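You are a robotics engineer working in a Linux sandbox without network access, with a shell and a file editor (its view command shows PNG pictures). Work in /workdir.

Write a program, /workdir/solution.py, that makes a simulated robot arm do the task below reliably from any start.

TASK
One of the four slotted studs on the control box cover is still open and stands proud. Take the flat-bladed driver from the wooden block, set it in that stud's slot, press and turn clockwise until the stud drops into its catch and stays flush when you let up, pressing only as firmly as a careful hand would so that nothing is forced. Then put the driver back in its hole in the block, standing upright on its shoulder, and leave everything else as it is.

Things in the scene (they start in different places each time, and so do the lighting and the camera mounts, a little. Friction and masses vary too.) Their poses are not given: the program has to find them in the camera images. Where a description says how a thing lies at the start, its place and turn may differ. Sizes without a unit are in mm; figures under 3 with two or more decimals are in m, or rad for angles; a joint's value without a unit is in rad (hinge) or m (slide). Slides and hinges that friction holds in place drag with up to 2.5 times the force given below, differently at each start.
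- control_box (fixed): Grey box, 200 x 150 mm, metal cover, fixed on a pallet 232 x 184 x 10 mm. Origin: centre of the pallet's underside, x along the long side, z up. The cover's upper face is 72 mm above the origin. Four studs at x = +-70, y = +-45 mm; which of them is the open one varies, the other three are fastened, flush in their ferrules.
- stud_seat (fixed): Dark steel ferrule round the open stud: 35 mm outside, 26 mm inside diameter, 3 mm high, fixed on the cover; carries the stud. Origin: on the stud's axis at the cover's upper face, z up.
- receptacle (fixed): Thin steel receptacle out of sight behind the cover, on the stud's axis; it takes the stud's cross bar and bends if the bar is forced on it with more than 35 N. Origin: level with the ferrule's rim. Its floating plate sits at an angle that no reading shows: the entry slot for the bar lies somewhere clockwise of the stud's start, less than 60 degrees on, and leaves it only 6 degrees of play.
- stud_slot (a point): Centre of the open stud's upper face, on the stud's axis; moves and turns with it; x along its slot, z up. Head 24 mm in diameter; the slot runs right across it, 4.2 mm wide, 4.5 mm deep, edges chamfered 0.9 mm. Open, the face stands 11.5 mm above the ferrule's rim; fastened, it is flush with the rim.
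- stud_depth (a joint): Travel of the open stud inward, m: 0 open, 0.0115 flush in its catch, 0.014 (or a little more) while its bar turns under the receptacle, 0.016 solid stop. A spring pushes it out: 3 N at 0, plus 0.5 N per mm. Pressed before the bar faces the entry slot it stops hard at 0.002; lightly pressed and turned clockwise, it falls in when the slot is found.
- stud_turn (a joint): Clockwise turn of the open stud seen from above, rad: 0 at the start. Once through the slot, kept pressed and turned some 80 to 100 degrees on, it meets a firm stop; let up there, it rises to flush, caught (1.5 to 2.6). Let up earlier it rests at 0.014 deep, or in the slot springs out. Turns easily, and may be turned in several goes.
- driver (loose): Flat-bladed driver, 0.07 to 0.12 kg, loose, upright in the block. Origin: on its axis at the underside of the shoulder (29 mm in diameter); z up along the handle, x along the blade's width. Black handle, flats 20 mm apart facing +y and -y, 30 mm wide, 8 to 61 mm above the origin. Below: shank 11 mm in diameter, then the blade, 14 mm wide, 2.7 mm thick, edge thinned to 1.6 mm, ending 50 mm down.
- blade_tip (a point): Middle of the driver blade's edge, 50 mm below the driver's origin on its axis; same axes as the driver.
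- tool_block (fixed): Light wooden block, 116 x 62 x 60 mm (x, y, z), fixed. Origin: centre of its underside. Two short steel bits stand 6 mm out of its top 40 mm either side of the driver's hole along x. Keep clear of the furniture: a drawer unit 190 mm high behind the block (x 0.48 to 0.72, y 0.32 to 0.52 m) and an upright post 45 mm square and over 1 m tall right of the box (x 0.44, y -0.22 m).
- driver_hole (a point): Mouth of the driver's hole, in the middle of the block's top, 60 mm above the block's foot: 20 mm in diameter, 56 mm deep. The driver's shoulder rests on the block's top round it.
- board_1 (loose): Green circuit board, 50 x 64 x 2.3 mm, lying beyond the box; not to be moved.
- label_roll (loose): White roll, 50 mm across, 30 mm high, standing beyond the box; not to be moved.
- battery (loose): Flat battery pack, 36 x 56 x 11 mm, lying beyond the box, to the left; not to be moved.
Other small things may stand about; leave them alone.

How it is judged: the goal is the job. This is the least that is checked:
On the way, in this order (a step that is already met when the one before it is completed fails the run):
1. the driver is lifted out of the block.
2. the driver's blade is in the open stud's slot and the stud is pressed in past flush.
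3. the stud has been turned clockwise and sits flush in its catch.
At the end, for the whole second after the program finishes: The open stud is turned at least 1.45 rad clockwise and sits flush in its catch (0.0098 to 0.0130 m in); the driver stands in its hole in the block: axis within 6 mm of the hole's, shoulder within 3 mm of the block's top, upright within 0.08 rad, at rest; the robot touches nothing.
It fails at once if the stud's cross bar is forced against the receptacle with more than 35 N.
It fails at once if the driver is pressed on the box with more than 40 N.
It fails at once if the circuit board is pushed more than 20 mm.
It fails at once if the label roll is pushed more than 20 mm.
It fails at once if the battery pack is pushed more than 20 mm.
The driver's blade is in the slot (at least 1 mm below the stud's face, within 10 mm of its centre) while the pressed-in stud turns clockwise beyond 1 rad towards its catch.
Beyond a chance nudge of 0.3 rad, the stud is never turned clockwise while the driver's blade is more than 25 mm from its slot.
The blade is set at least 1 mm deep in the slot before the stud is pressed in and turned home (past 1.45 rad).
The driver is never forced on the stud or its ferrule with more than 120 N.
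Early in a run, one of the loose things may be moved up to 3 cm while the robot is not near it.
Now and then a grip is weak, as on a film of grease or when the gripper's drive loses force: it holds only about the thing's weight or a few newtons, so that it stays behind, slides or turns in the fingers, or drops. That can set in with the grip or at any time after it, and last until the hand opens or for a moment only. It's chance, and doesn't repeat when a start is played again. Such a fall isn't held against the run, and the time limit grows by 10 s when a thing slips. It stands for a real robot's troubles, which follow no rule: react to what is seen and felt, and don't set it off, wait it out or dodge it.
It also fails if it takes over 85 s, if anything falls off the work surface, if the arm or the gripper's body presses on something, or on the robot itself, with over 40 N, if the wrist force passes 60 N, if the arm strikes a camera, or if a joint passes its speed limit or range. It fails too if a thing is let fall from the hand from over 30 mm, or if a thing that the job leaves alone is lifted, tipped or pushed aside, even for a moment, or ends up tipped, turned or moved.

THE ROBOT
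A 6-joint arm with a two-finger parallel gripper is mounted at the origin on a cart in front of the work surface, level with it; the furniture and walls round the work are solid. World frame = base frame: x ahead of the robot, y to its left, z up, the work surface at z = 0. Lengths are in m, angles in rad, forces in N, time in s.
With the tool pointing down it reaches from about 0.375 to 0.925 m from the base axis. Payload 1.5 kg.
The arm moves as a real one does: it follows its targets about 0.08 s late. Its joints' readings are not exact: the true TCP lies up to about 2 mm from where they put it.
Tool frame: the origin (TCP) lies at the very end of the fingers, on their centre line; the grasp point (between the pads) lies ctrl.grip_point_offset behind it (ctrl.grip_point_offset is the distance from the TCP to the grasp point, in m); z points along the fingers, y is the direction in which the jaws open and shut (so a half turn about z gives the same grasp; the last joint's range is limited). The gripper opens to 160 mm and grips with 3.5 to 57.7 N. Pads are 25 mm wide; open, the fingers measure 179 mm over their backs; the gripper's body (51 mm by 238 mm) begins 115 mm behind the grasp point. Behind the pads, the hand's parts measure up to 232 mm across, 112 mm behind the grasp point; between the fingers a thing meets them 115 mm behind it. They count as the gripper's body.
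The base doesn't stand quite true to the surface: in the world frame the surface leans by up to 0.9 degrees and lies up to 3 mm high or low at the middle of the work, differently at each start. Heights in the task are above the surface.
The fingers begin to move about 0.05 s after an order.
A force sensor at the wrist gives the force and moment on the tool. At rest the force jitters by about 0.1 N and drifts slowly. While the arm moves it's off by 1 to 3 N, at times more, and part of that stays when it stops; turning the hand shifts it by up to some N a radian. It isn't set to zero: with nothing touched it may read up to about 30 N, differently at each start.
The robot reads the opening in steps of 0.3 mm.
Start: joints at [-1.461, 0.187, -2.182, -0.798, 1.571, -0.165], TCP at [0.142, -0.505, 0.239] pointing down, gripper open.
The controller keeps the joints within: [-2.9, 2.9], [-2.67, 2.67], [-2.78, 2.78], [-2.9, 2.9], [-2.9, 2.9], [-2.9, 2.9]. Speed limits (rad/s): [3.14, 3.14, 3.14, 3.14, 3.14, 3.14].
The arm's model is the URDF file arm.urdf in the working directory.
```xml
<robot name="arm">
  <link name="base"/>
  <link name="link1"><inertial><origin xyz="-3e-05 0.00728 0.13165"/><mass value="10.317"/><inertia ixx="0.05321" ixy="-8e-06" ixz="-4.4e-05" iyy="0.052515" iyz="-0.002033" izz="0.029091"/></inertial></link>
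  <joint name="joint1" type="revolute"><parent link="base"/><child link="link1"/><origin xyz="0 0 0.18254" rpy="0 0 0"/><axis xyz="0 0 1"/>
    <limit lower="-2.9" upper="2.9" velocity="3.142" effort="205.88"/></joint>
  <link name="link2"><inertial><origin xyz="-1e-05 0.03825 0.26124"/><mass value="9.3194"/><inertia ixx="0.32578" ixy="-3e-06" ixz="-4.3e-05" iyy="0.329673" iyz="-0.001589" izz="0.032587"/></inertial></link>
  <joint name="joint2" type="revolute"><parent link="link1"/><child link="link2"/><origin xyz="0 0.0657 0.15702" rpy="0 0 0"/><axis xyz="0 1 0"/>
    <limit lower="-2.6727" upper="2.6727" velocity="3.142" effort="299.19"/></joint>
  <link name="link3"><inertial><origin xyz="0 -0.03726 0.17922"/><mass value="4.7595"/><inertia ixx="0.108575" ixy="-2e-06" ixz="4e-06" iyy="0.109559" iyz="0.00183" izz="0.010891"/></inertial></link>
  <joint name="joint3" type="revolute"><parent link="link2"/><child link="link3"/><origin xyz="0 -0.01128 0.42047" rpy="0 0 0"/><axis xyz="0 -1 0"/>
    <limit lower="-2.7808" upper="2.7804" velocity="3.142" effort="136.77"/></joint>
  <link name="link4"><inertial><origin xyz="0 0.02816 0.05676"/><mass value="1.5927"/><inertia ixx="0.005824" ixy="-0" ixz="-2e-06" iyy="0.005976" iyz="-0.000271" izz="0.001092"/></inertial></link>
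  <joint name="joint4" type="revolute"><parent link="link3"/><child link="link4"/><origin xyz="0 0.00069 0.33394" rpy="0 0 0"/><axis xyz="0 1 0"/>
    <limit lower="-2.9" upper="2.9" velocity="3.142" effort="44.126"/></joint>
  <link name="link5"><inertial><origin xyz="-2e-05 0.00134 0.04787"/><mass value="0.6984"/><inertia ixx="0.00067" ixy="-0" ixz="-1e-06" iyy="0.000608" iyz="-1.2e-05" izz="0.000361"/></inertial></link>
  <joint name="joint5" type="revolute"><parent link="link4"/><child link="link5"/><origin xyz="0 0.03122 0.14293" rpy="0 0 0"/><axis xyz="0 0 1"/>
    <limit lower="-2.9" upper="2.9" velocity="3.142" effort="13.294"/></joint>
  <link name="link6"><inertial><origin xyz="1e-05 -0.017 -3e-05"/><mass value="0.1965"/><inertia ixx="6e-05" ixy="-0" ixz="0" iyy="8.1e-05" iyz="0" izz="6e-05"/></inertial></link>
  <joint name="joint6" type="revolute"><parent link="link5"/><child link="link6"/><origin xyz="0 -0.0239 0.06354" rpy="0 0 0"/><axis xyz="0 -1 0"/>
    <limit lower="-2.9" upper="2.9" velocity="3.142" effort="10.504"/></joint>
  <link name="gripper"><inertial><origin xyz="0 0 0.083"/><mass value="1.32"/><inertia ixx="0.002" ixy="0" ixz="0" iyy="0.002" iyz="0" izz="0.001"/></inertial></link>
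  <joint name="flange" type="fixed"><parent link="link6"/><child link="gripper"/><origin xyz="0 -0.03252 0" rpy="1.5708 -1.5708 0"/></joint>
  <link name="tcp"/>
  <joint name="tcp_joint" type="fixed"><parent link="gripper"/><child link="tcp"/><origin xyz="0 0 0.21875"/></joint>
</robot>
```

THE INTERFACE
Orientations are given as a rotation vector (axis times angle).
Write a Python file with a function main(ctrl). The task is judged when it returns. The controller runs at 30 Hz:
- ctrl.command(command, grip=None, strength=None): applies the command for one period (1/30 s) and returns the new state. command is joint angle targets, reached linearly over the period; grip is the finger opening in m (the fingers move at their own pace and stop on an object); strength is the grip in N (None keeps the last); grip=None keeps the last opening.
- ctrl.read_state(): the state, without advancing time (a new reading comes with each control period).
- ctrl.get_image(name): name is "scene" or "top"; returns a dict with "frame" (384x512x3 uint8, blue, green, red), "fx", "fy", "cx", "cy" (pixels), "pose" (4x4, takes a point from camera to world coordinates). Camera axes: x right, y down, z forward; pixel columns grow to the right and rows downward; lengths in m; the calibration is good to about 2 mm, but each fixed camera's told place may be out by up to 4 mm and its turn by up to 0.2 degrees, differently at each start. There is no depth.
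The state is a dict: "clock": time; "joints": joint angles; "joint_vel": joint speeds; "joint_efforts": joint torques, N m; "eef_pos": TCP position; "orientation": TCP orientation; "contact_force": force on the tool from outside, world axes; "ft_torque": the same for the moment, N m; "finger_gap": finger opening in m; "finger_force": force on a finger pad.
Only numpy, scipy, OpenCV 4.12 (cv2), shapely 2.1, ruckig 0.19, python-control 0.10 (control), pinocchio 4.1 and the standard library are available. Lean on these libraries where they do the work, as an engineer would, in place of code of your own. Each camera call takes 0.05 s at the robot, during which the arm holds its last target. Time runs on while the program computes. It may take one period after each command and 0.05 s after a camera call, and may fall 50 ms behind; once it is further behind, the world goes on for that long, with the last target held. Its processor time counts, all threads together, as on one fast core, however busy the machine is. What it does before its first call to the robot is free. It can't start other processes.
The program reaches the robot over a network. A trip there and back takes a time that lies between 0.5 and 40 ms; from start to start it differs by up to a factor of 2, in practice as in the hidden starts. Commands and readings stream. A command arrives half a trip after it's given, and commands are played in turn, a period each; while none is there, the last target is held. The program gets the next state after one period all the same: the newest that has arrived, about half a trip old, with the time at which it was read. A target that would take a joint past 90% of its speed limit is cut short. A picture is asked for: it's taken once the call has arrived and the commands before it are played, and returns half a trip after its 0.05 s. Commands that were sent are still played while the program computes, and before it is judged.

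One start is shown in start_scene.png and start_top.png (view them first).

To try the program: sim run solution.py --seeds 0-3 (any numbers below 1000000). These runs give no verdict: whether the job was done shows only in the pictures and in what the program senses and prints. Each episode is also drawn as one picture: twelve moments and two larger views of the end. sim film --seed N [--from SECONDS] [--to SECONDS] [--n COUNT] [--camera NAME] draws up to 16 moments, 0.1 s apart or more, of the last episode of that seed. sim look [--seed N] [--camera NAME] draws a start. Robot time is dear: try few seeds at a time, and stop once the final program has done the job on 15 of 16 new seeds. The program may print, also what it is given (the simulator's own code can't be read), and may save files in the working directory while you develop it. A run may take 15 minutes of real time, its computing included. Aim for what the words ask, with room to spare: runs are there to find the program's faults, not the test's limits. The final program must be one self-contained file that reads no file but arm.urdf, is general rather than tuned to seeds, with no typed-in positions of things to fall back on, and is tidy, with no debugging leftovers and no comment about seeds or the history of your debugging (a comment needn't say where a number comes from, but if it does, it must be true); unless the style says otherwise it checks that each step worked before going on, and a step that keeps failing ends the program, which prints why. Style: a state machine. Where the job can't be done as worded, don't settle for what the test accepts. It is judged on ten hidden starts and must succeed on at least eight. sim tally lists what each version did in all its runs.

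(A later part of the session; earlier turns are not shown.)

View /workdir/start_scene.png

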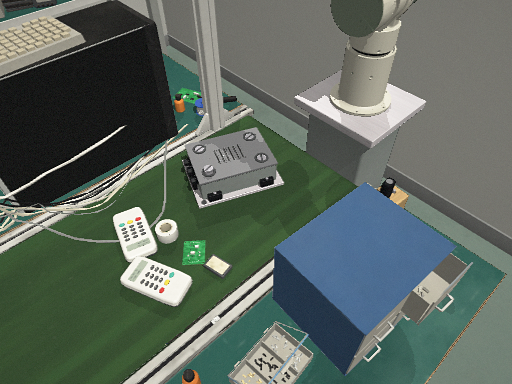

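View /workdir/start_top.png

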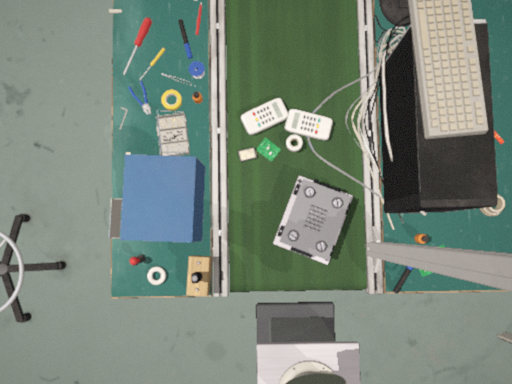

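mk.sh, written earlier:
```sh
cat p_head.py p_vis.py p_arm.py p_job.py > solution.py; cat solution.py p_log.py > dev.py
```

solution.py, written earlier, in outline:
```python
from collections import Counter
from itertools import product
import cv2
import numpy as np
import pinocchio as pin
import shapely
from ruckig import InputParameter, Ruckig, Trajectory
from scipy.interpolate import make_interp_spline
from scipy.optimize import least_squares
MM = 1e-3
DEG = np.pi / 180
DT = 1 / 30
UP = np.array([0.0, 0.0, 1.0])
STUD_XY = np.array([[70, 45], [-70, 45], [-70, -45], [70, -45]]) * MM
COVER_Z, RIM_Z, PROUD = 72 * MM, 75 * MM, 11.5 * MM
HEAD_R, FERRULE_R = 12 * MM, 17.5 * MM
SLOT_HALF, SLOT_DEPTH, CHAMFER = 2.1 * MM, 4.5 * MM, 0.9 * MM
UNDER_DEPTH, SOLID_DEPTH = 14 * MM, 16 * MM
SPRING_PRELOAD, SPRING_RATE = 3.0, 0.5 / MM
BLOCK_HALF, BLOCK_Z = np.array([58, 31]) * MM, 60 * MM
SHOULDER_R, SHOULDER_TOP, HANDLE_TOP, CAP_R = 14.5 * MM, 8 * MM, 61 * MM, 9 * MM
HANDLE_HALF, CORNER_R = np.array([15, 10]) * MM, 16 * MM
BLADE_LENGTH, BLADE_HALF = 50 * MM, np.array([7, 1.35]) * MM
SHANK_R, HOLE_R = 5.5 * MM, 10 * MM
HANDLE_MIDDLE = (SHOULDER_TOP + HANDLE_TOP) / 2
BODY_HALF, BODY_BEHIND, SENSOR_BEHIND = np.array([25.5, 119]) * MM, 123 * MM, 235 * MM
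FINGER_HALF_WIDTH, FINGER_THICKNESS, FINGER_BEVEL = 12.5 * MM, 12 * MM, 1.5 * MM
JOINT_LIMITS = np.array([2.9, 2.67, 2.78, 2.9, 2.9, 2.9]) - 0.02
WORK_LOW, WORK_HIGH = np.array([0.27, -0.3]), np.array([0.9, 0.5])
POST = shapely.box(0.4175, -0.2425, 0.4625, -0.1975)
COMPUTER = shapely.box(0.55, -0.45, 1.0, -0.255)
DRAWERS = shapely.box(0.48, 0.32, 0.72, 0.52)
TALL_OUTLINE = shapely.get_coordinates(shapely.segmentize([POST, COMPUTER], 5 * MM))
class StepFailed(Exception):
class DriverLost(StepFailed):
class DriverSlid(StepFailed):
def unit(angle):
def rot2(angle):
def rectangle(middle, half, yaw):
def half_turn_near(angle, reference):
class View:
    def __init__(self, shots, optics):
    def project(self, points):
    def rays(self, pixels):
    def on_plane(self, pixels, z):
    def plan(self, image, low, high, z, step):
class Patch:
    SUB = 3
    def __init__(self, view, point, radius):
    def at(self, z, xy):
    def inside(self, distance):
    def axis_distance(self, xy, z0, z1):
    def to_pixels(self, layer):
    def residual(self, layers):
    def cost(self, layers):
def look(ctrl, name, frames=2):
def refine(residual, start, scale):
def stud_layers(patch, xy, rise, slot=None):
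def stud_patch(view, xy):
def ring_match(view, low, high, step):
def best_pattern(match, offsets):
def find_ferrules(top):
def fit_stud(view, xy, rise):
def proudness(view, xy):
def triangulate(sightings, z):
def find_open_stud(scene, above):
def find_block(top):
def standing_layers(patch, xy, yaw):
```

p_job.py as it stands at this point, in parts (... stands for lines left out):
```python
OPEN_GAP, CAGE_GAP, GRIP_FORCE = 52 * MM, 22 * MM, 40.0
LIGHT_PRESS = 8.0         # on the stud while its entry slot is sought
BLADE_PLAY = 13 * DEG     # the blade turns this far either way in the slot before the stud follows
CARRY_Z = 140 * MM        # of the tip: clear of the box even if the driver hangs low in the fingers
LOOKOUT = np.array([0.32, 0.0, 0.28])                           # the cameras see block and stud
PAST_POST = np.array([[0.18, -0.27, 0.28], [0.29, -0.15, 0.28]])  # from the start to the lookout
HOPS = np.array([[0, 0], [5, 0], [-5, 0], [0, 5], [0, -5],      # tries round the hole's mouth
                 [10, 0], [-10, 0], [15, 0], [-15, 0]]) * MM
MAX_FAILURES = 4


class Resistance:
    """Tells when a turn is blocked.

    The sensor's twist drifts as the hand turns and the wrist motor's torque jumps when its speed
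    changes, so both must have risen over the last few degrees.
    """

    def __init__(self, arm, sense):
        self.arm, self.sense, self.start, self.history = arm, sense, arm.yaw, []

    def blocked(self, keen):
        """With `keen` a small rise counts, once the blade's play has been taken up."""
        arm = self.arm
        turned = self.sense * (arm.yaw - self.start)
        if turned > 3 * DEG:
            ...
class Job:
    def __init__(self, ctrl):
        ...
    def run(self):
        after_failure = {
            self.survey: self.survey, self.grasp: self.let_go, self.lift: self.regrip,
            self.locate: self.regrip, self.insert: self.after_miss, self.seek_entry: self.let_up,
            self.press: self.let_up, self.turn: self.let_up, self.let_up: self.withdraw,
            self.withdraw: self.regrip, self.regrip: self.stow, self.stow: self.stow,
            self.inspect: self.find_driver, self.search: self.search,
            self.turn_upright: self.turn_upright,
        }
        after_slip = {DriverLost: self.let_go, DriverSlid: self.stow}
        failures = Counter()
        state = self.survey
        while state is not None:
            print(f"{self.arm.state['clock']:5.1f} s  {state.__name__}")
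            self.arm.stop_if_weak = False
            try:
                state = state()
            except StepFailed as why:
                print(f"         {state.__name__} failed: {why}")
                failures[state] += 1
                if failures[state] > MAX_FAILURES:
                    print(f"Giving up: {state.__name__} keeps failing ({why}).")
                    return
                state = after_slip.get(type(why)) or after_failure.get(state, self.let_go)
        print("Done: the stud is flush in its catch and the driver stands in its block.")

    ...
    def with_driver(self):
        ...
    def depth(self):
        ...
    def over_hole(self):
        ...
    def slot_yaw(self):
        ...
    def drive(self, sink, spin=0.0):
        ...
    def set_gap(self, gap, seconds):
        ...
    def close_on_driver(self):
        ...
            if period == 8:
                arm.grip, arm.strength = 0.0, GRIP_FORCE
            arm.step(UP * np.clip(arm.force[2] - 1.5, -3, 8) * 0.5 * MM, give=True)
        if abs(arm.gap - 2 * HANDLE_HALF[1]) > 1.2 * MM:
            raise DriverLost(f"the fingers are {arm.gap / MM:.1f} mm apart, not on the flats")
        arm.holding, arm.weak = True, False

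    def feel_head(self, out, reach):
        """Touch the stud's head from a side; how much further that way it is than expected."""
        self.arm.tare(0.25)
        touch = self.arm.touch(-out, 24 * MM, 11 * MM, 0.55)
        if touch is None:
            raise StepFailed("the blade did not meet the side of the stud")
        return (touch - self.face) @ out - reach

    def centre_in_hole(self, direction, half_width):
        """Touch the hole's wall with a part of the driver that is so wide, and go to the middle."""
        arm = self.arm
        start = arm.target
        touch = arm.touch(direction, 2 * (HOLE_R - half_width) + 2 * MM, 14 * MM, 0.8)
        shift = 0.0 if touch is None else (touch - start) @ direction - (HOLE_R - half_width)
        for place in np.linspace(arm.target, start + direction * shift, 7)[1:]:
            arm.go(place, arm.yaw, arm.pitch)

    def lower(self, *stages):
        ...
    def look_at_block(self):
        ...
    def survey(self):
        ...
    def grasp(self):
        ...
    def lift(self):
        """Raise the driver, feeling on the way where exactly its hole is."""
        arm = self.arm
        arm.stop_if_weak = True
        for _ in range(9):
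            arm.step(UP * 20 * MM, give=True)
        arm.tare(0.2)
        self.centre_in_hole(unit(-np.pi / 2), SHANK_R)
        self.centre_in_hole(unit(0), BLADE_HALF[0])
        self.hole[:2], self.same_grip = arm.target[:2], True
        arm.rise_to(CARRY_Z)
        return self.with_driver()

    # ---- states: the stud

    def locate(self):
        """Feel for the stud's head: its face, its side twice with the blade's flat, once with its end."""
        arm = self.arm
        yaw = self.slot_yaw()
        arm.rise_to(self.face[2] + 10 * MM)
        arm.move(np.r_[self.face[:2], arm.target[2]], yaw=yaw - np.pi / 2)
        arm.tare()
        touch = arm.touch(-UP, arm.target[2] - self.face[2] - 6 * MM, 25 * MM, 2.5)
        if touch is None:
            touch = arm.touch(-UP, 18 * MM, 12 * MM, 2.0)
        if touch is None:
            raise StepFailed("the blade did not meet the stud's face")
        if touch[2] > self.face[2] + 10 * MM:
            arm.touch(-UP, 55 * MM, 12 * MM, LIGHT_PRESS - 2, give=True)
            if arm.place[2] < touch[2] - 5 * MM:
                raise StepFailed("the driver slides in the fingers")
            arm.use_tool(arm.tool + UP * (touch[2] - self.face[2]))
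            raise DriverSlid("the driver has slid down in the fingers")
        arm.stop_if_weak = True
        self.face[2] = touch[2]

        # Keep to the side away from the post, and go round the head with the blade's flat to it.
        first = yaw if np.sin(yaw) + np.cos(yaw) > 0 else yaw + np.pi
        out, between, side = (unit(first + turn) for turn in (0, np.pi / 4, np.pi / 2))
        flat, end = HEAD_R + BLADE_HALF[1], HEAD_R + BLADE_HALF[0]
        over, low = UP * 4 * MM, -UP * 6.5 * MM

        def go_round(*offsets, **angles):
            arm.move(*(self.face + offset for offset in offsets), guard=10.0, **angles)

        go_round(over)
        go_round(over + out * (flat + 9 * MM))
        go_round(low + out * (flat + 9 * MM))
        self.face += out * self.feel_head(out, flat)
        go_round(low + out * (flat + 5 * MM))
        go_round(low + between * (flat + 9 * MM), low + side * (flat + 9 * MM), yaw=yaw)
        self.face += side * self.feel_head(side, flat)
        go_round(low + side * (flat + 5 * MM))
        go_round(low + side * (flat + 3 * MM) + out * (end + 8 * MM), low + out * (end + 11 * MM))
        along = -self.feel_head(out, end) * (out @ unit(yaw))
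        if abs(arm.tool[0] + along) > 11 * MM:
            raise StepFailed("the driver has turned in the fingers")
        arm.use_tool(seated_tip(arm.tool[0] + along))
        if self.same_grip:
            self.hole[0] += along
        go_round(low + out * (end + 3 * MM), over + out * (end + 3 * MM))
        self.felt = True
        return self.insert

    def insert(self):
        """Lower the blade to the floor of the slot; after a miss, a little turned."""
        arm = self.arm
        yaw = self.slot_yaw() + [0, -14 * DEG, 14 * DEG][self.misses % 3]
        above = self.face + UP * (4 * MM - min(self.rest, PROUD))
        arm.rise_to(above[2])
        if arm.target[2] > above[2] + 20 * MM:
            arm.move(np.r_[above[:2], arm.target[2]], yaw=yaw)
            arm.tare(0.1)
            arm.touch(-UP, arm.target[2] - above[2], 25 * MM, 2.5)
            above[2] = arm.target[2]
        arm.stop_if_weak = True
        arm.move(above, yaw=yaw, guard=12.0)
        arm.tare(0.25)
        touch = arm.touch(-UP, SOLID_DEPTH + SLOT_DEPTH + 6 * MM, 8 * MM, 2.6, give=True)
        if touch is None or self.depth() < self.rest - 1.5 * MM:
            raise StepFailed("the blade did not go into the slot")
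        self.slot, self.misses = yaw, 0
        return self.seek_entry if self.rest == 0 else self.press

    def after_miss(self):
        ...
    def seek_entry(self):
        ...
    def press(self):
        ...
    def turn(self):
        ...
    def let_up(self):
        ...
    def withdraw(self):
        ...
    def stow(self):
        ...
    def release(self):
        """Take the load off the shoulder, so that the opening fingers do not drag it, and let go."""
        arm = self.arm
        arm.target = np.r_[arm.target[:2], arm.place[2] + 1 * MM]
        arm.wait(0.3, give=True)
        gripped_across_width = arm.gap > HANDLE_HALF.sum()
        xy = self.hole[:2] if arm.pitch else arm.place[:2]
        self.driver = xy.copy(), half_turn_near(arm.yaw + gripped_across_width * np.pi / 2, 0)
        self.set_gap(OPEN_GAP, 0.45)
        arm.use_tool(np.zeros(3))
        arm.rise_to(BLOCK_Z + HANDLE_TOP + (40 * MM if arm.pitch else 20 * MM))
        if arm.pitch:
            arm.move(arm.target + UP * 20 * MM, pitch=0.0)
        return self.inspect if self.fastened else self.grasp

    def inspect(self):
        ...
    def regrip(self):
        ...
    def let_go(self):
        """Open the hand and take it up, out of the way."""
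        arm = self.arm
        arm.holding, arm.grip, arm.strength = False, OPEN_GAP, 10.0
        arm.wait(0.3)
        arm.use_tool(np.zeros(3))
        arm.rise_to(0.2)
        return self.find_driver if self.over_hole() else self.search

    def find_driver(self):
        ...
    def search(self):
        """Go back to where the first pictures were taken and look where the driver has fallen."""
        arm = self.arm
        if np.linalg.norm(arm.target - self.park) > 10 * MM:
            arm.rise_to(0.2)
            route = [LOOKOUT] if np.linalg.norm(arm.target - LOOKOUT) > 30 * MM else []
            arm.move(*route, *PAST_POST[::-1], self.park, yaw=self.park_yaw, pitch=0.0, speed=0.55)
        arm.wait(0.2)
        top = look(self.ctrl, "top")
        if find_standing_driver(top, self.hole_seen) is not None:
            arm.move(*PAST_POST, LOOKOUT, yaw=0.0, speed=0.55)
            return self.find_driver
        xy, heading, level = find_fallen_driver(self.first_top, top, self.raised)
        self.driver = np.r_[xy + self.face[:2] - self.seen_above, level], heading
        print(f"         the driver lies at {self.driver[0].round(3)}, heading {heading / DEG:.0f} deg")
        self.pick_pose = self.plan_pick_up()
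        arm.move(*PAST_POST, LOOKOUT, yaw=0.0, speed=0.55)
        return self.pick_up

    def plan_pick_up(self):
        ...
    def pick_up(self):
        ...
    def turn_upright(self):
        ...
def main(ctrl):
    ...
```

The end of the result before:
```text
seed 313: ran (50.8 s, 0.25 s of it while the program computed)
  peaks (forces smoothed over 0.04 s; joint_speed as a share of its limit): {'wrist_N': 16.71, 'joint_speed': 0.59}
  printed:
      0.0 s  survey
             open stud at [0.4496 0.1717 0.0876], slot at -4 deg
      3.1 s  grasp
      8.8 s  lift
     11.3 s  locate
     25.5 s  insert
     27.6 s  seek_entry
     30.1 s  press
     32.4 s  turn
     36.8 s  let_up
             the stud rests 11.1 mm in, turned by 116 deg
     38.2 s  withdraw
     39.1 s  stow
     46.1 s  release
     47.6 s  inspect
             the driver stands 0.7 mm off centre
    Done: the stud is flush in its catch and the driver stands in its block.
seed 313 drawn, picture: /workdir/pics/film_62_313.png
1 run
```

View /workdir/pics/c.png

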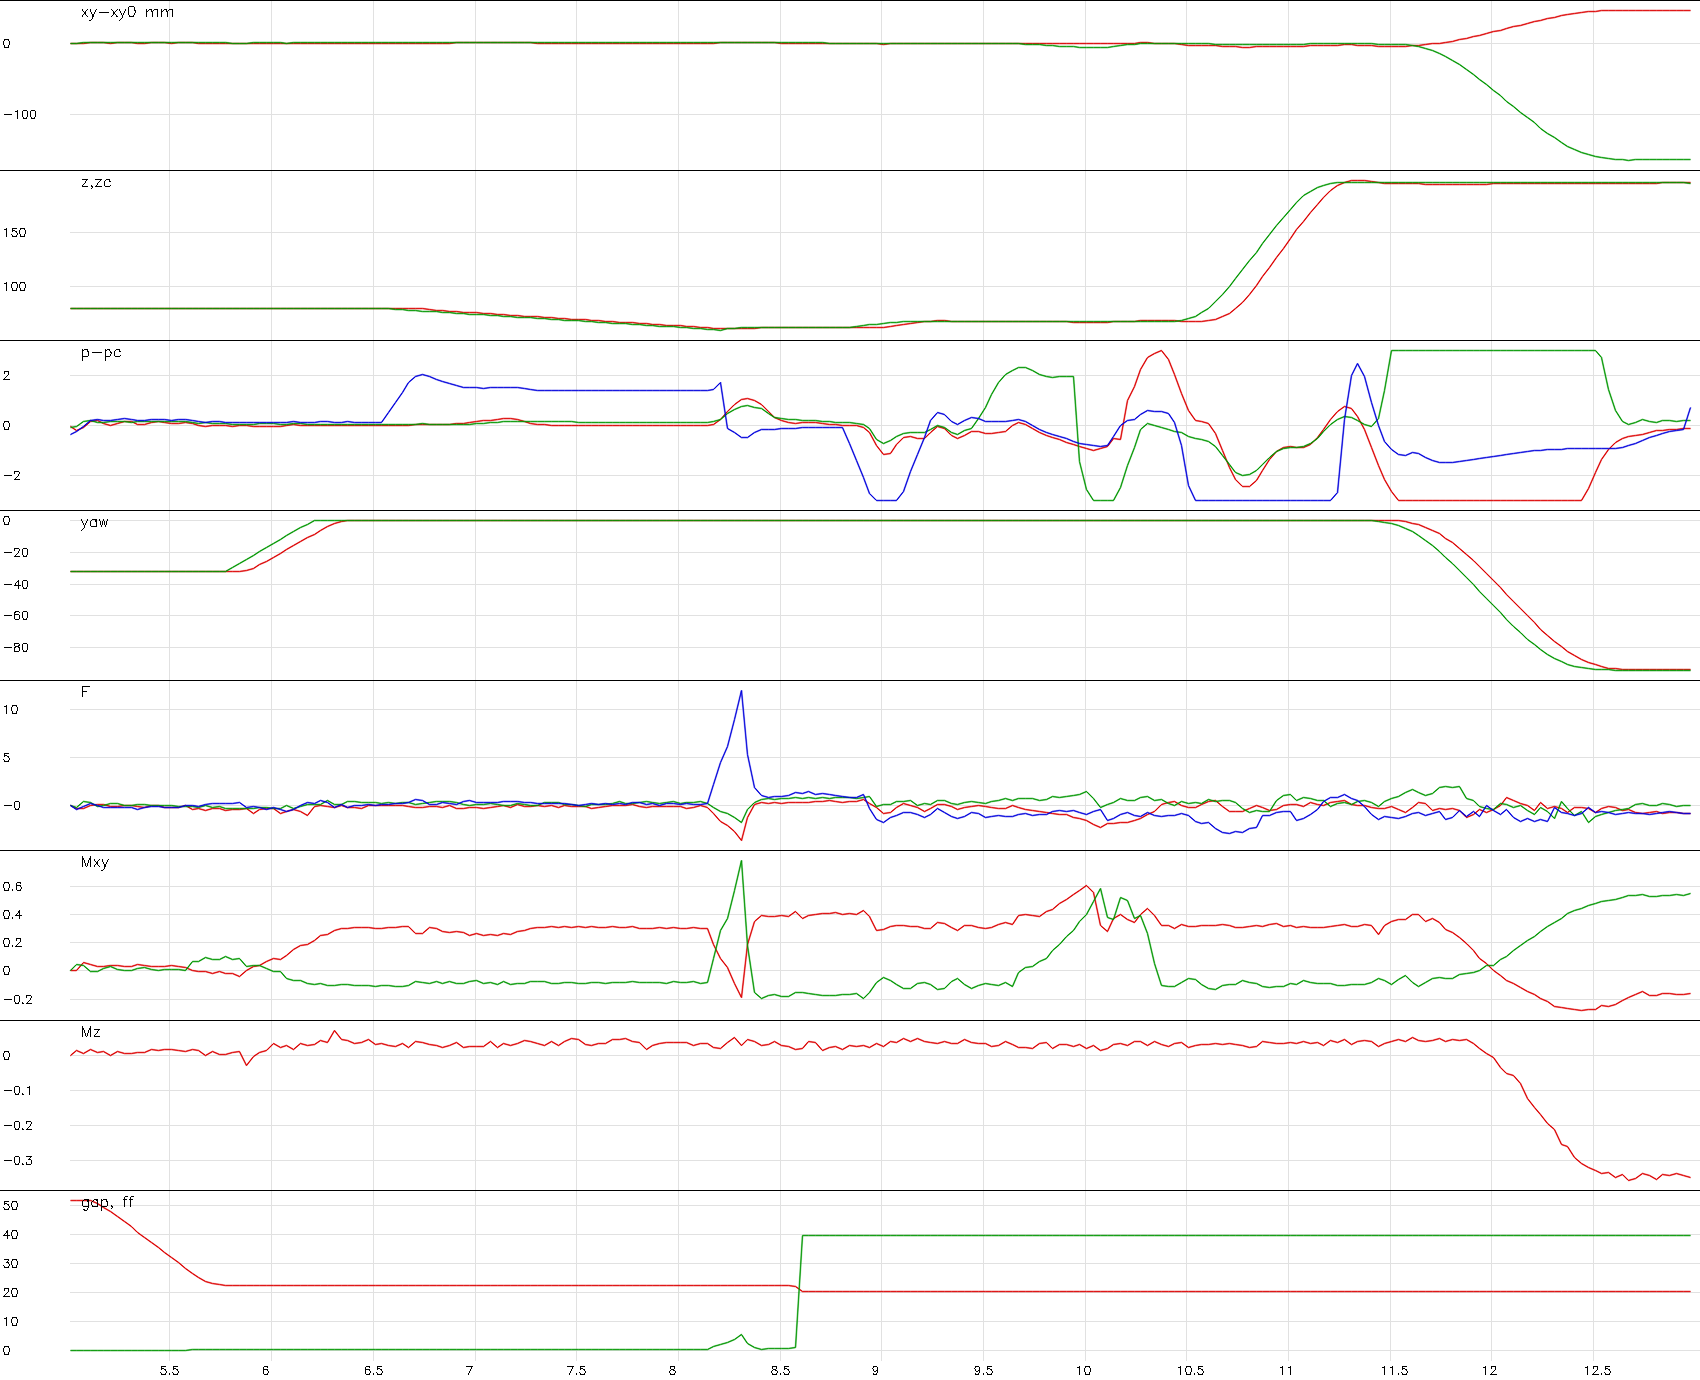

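```bash
cd /workdir && md5sum solution.py && sim run solution.py --seeds 400-404 | tee v1.txt | grep -vE "^ +[0-9.]+ s  (survey|grasp|lift|locate|insert|seek_entry|press|turn|let_up|withdraw|stow|release|inspect)$|printed:|drawn"
```

```text
81b61d54f7ab149283028ed130b366c4  solution.py
seed 400: ran (50.63 s, 0.27 s of it while the program computed)
  peaks (forces smoothed over 0.04 s; joint_speed as a share of its limit): {'wrist_N': 16.13, 'joint_speed': 0.59}
             open stud at [0.456  0.0328 0.0869], slot at -13 deg
             the stud rests 11.2 mm in, turned by 135 deg
             the driver stands 0.5 mm off centre
    Done: the stud is flush in its catch and the driver stands in its block.
seed 401: ran (48.63 s, 0.24 s of it while the program computed)
  peaks (forces smoothed over 0.04 s; joint_speed as a share of its limit): {'wrist_N': 15.33, 'joint_speed': 0.59}
             open stud at [ 0.5412 -0.0209  0.0855], slot at 42 deg
             the stud rests 11.1 mm in, turned by 114 deg
             the driver stands 0.3 mm off centre
    Done: the stud is flush in its catch and the driver stands in its block.
seed 402: ran (47.73 s, 0.23 s of it while the program computed)
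  peaks (forces smoothed over 0.04 s; joint_speed as a share of its limit): {'wrist_N': 16.53, 'joint_speed': 0.59}
             open stud at [0.4888 0.092  0.0874], slot at 10 deg
             the stud rests 11.1 mm in, turned by 104 deg
             the driver stands 0.6 mm off centre
    Done: the stud is flush in its catch and the driver stands in its block.
seed 403: ran (49.72 s, 0.23 s of it while the program computed)
  peaks (forces smoothed over 0.04 s; joint_speed as a share of its limit): {'wrist_N': 15.53, 'joint_speed': 0.6}
             open stud at [0.4877 0.0592 0.0859], slot at 22 deg
             the stud rests 11.1 mm in, turned by 142 deg
             the driver stands 0.9 mm off centre
    Done: the stud is flush in its catch and the driver stands in its block.
seed 404: ran (46.43 s, 0.7 s of it while the program computed)
  peaks (forces smoothed over 0.04 s; joint_speed as a share of its limit): {'wrist_N': 9.51, 'joint_speed': 0.59}
             open stud at [0.5699 0.1279 0.0847], slot at 3 deg
             locate failed: the blade did not meet the side of the stud
     25.5 s  regrip
             regrip failed: the fingers are 8.2 mm apart, not on the flats
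     31.7 s  let_go
     32.9 s  search
             the driver lies at [0.499 0.134 0.072], heading -6 deg
     37.7 s  pick_up
     43.3 s  turn_upright
             turn_upright failed: the driver has left the fingers
     44.0 s  let_go
     45.1 s  search
             search failed: a move is beyond the joints' limits
     45.1 s  search
             search failed: a move is beyond the joints' limits
     45.1 s  search
             search failed: a move is beyond the joints' limits
     45.1 s  search
             search failed: a move is beyond the joints' limits
     45.1 s  search
             search failed: a move is beyond the joints' limits
    Giving up: search keeps failing (a move is beyond the joints' limits).
5 run
```

```bash
cd /workdir && sed -n '/seed 404: ran/,$p' v1.txt | head -20; sim film --seed 404 --from 9 --to 33 --n 16 --camera scene; sim film --seed 404 --from 31 --to 46.4 --n 16 --camera scene; sim film --help
```

View /workdir/pics/film_67_404.png

```text
seed 404: ran (46.43 s, 0.7 s of it while the program computed)
  peaks (forces smoothed over 0.04 s; joint_speed as a share of its limit): {'wrist_N': 9.51, 'joint_speed': 0.59}
  printed:
      0.0 s  survey
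             open stud at [0.5699 0.1279 0.0847], slot at 3 deg
      3.1 s  grasp
      8.4 s  lift
     11.5 s  locate
             locate failed: the blade did not meet the side of the stud
     25.5 s  regrip
             regrip failed: the fingers are 8.2 mm apart, not on the flats
     31.7 s  let_go
     32.9 s  search
             the driver lies at [0.499 0.134 0.072], heading -6 deg
     37.7 s  pick_up
     43.3 s  turn_upright
             turn_upright failed: the driver has left the fingers
     44.0 s  let_go
     45.1 s  search
             search failed: a move is beyond the joints' limits
picture: /workdir/pics/part_4_404.png
picture: /workdir/pics/part_5_404.png
usage: sim film [-h] [--seed SEED] [--from START] [--to STOP] [--n N]
                [--camera CAMERA]

options:
  -h, --help       show this help message and exit
  --seed SEED
  --from START
  --to STOP
  --n N
  --camera CAMERA
```

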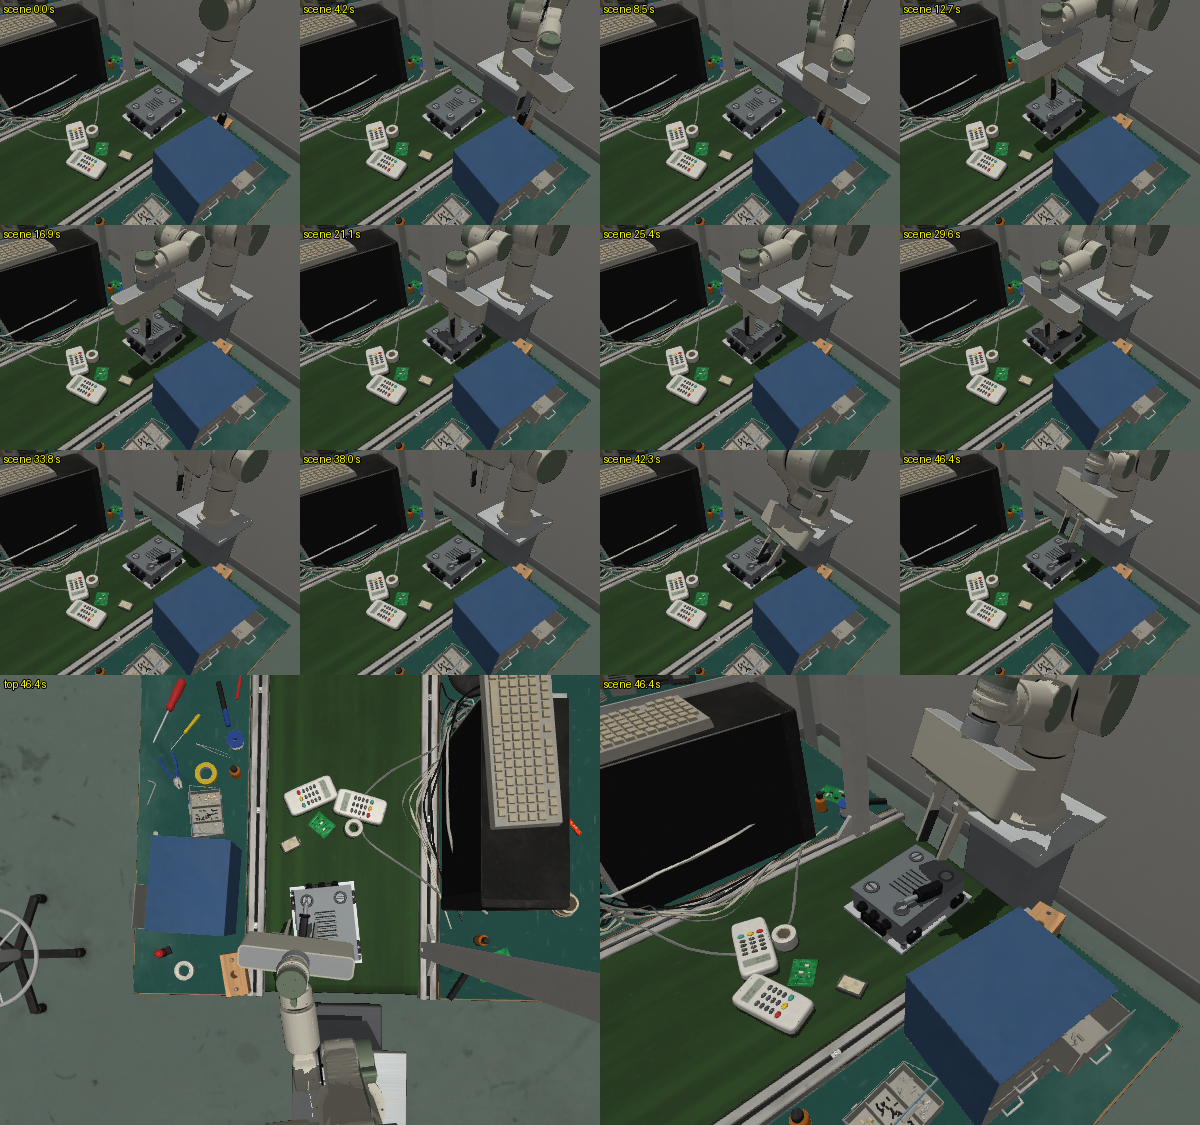

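```bash
cd /workdir && sim film --seed 404 --from 20 --to 29 --n 4 --camera scene;  sim film --seed 404 --from 42.8 --to 44.3 --n 4 --camera scene; python3 -c "
import cv2
for i in (4,5,6,7): print(cv2.imread(f'pics/part_{i}_404.png').shape)"
```

View /workdir/pics/part_4_404.png

```text
picture: /workdir/pics/part_6_404.png
picture: /workdir/pics/part_7_404.png
(900, 1200, 3)
(900, 1200, 3)
(900, 1200, 3)
(900, 1200, 3)
```

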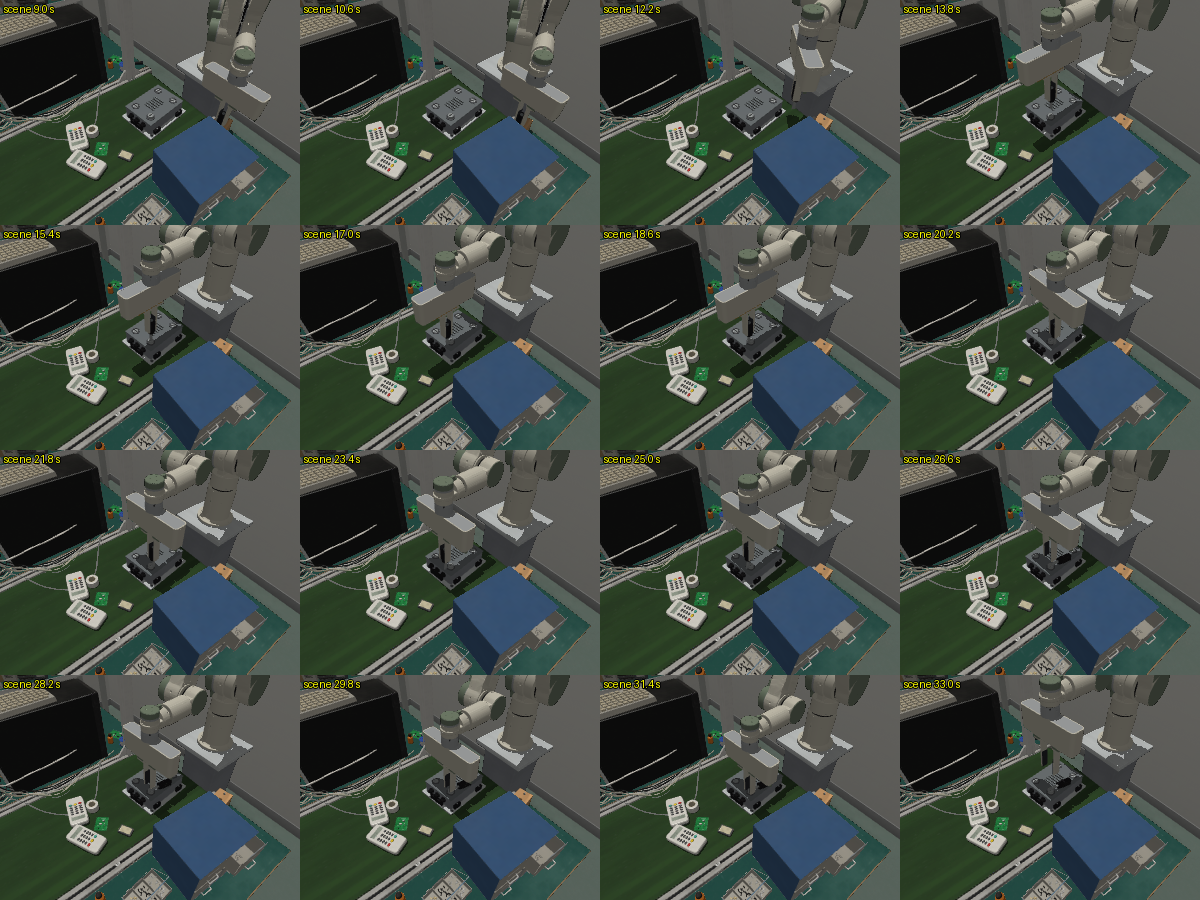

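```bash
cd /workdir && sim film --seed 404 --from 23.6 --to 26.3 --n 4 --camera scene; sim film --seed 404 --from 15 --to 23 --n 4 --camera scene; python3 -c "
import cv2,numpy as np
rows=[]
for i in (9,8,7):
    I=cv2.imread(f'pics/part_{i}_404.png')
    r=[cv2.resize(I[y+110:y+290,x+240:x+380],None,fx=2.6,fy=2.6,interpolation=cv2.INTER_CUBIC) for y in (0,450) for x in (0,600)]
    rows.append(np.hstack(r))
Z=np.vstack(rows); Z=(255*(Z/255.)**0.7).astype('u1'); cv2.imwrite('pics/z.png',Z)"
```

View /workdir/pics/z.png

```text
picture: /workdir/pics/part_8_404.png
picture: /workdir/pics/part_9_404.png
```

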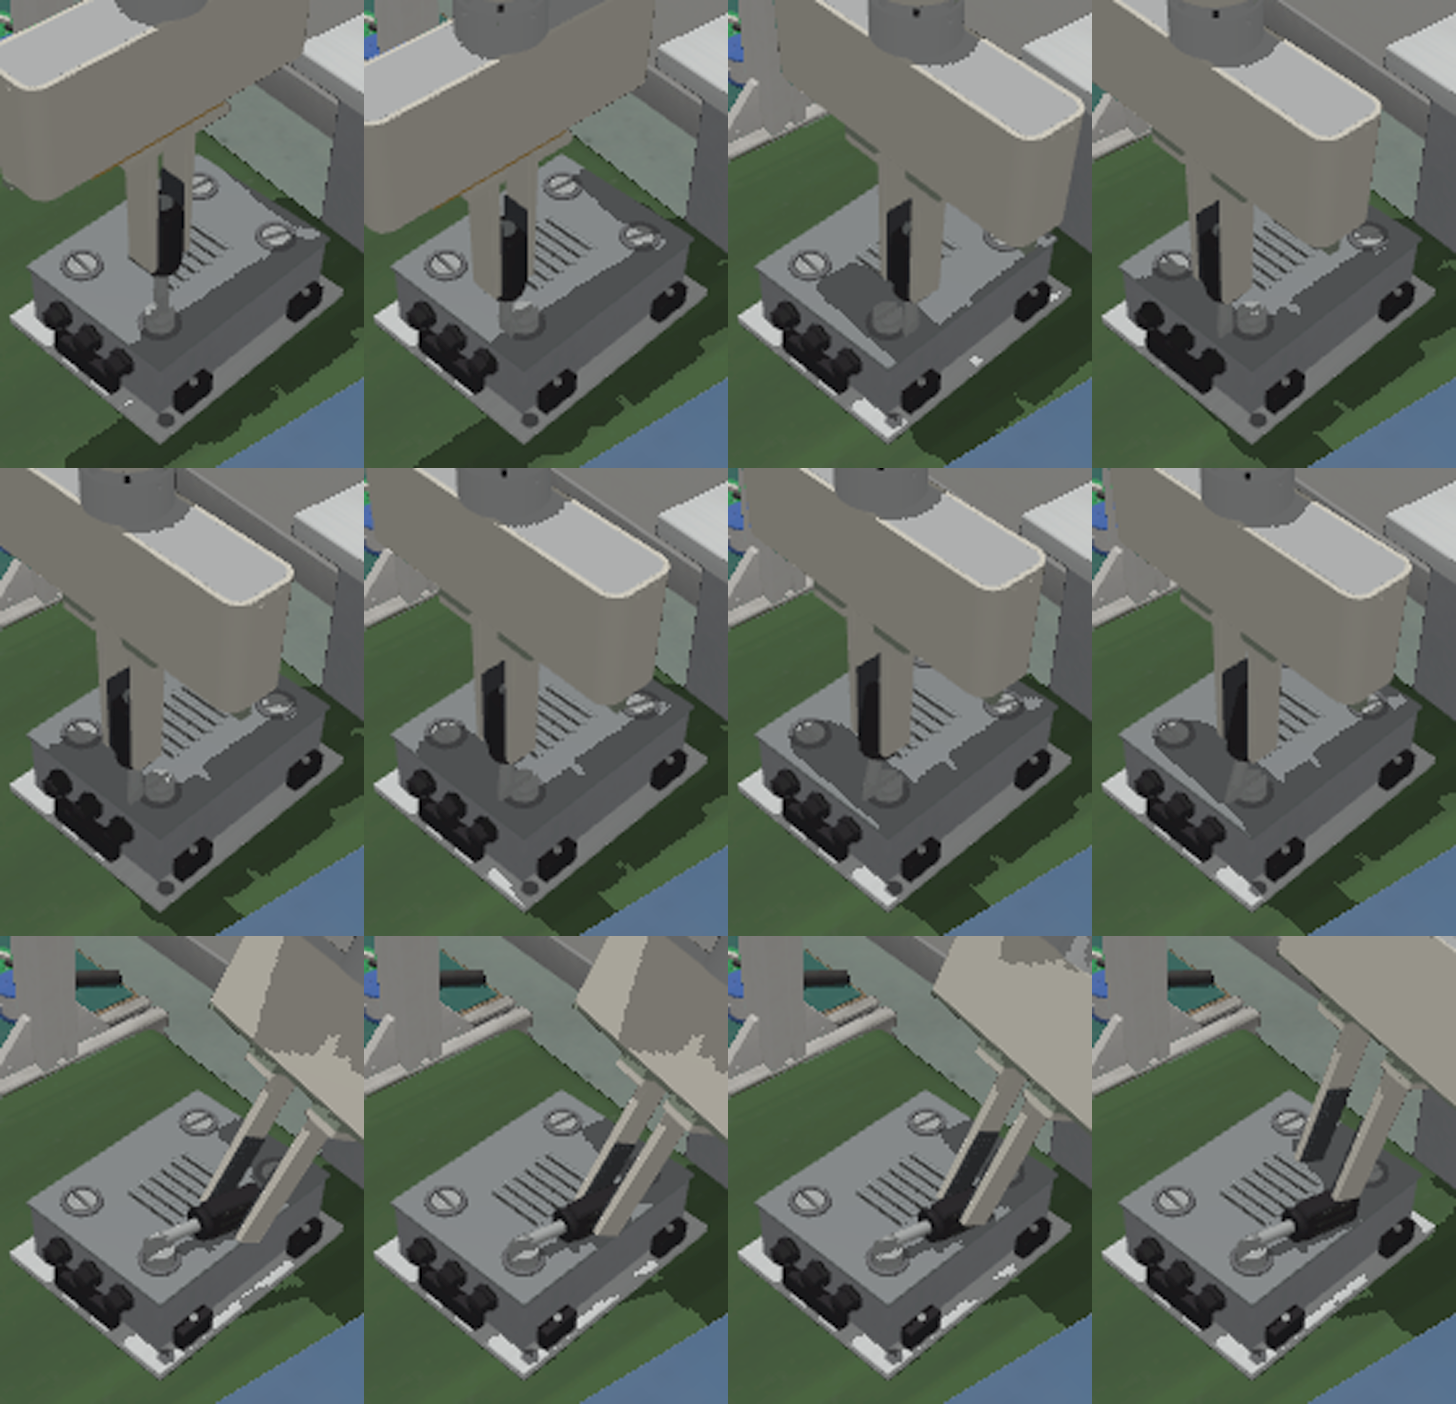

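```bash
cd /workdir && grep -E "seed.*ran| lift$| locate$" v1.txt; cp p_job.py p_job_v2.bak; python3 - <<'E'
s=open('p_job.py').read()
def rep(a,b):
    global s
    assert s.count(a)==1,(a,s.count(a))
    s=s.replace(a,b)

rep("""        self.centre_in_hole(unit(-np.pi / 2), SHANK_R)
        self.centre_in_hole(unit(0), BLADE_HALF[0])
        self.hole[:2], self.same_grip = arm.target[:2], True
""","""        self.centre_in_hole(unit(-np.pi / 2), SHANK_R)
        # In a weak grip the blade swings aside, so that the hole seems wider than it is.
        start = arm.target
        far = arm.touch(unit(0), 9 * MM, 14 * MM, 0.8)
        near = None if far is None else arm.touch(unit(np.pi), 11 * MM, 14 * MM, 0.8)
        if near is None or far[0] - near[0] > 2 * (HOLE_R - BLADE_HALF[0]) + 2.5 * MM:
            self.shift_to(start)
            raise StepFailed("the driver swings in the fingers")
        self.shift_to(np.r_[(far[0] + near[0]) / 2, start[1:]])
        self.hole[:2], self.same_grip = arm.target[:2], True
""")
rep("""        for place in np.linspace(arm.target, start + direction * shift, 7)[1:]:
            arm.go(place, arm.yaw, arm.pitch)
""","""        self.shift_to(start + direction * shift)
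""")
rep('''    def feel_head(self, out, reach):
        """Touch the stud's head from a side; how much further that way it is than expected."""
        self.arm.tare(0.25)
        touch = self.arm.touch(-out, 24 * MM, 11 * MM, 0.55)
        if touch is None:
            raise StepFailed("the blade did not meet the side of the stud")
        return (touch - self.face) @ out - reach
''','''    def go_round(self, *offsets, yaw=None):
        """Move the tip through places given from the middle of the stud's face."""
        self.arm.move(*(self.face + offset for offset in offsets), yaw=yaw, guard=10.0)

    def feel_head(self, out, reach, distance):
        """Touch the stud's head from a side; how much further out than `reach` that is, or None."""
        self.arm.tare(0.25)
        touch = self.arm.touch(-out, distance, 11 * MM, 0.55)
        return None if touch is None else (touch - self.face) @ out - reach

    def feel_with_flat(self, out):
        """Correct the stud's place by touching its head with the blade's flat, and back off."""
        shift = self.feel_head(out, FLAT_REACH, 24 * MM)
        if shift is None:
            raise StepFailed("the blade did not meet the side of the stud")
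        self.face += out * shift
        self.go_round(BESIDE + out * (FLAT_REACH + 5 * MM))

    def shift_to(self, goal):
        """A quick move of a few millimetres."""
        arm = self.arm
        for place in np.linspace(arm.target, goal, 7)[1:]:
            arm.go(place, arm.yaw, arm.pitch)
''')
a=s.index("        # Keep to the side away from the post"); b=s.index("    def insert(self):")
s=s[:a]+'''        out, between, side = (unit(away_from_post(yaw) + turn) for turn in (0, np.pi / 4, np.pi / 2))
        clear = FLAT_REACH + 9 * MM
        self.go_round(OVER)
        self.go_round(OVER + out * clear)
        self.go_round(BESIDE + out * clear)
        self.feel_with_flat(out)
        self.go_round(BESIDE + between * clear, BESIDE + side * clear, yaw=yaw)
        self.feel_with_flat(side)
        self.go_round(BESIDE + side * (FLAT_REACH + 3 * MM) + out * (END_REACH + 8 * MM),
                      BESIDE + out * (END_REACH + 11 * MM))
        return self.gauge

    def gauge(self):
        """Touch the head with the blade's end, to learn where the blade is between the fingers."""
        arm = self.arm
        arm.stop_if_weak = True
        out = unit(away_from_post(arm.yaw))
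        shift = self.feel_head(out, END_REACH, 19 * MM)
        if shift is None:
            # In a weak grip the head has swung the blade aside: swing it back from the far side.
            self.go_round(BESIDE + out * (END_REACH - 5 * MM), OVER + out * (END_REACH - 5 * MM))
            out = -out
            self.go_round(OVER + out * (END_REACH + 15 * MM))
            self.go_round(BESIDE + out * (END_REACH + 15 * MM))
            shift = self.feel_head(out, END_REACH, 15 * MM)
        along = 0.0 if shift is None else -shift * (out @ unit(arm.yaw))
        arm.use_tool(seated_tip(arm.tool[0] + along))
        if self.same_grip:
            self.hole[0] += along
        self.go_round(BESIDE + out * (END_REACH + 3 * MM), OVER + out * (END_REACH + 3 * MM))
        if abs(arm.tool[0]) > 11 * MM:
            raise DriverSlid("the driver has turned in the fingers")
        self.felt = True
        if shift is None:
            self.go_round(OVER)
            raise StepFailed("the driver swings in the fingers")
        return self.insert

'''+s[b:]
rep('''"""Feel for the stud's head: its face, its side twice with the blade's flat, once with its end."""''',
    '''"""Feel for the stud's head: its face, then its side from two directions."""''')
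rep("self.locate: self.regrip, self.insert: self.after_miss, self.seek_entry: self.let_up,\n            self.press: self.let_up, self.turn: self.let_up, self.let_up: self.withdraw,\n            self.withdraw: self.regrip, self.regrip: self.stow, self.stow: self.stow,\n            self.inspect: self.find_driver, self.search: self.search,\n",
    "self.locate: self.regrip, self.gauge: self.regrip, self.insert: self.after_miss,\n            self.seek_entry: self.let_up, self.press: self.let_up, self.turn: self.let_up,\n            self.let_up: self.withdraw, self.withdraw: self.regrip, self.regrip: self.stow,\n            self.stow: self.stow, self.inspect: self.find_driver, self.search: self.search,\n")
rep("MAX_FAILURES = 4\n\n",'''MAX_FAILURES = 4

# The tip's places from the middle of the stud's face while the head is felt.
OVER, BESIDE = UP * 4 * MM, -UP * 6.5 * MM
FLAT_REACH, END_REACH = HEAD_R + BLADE_HALF[1], HEAD_R + BLADE_HALF[0]


def away_from_post(yaw):
    """Of the two directions along a line, the one that leads ahead and to the left."""
    return half_turn_near(yaw, np.pi / 4)

''')
rep("""        arm.use_tool(np.zeros(3))
        arm.rise_to(0.2)
        return self.find_driver""","""        arm.use_tool(np.zeros(3))
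        arm.move(np.r_[arm.target[:2], max(arm.target[2], 0.2)], pitch=0.0, speed=0.25, guard=35.0)
        return self.find_driver""")
rep('"""Open the hand and take it up, out of the way."""','"""Open the hand and take it up, out of the way, pointing down."""')
rep("""            arm.rise_to(0.2)
            route""","""            route""")
open('p_job.py','w').write(s)
E
sh mk.sh; python3 -c "import solution"; cat p_log.py; grep -n "self.search" p_job.py
```

```text
seed 400: ran (50.63 s, 0.27 s of it while the program computed)
      8.2 s  lift
     11.2 s  locate
seed 401: ran (48.63 s, 0.24 s of it while the program computed)
      8.0 s  lift
     10.8 s  locate
seed 402: ran (47.73 s, 0.23 s of it while the program computed)
      8.3 s  lift
     11.1 s  locate
seed 403: ran (49.72 s, 0.23 s of it while the program computed)
      8.2 s  lift
     10.6 s  locate
seed 404: ran (46.43 s, 0.7 s of it while the program computed)
      8.4 s  lift
     11.5 s  locate


# ---- development recorder
import pickle as _pickle, time as _time, traceback as _tb
_main = main
class _Rec:
    def __init__(s, c): s.c=c; s.log=[]; s.ims=[]; s.grip_point_offset=c.grip_point_offset; s.f=f'data/r{_time.time_ns()}.pkl'; print('FILE', s.f); s.saved=0
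    def read_state(s): return s.c.read_state()
    def get_image(s, n):
        i=s.c.get_image(n); s.ims.append((s.log[-1][1] if s.log else None,n,i)); return i
    def command(s, q, grip=None, strength=None):
        st=s.c.command(q, grip=grip, strength=strength); s.log.append((np.array(q),st,grip,strength)); return st
    def save(s): _pickle.dump((s.log,s.ims),open(s.f,'wb'))
def main(ctrl):
    r=_Rec(ctrl)
    try: _main(r)
    finally: r.save()
76:            self.stow: self.stow, self.inspect: self.find_driver, self.search: self.search,
528:        return self.find_driver if self.over_hole() else self.search
534:            return self.search
```

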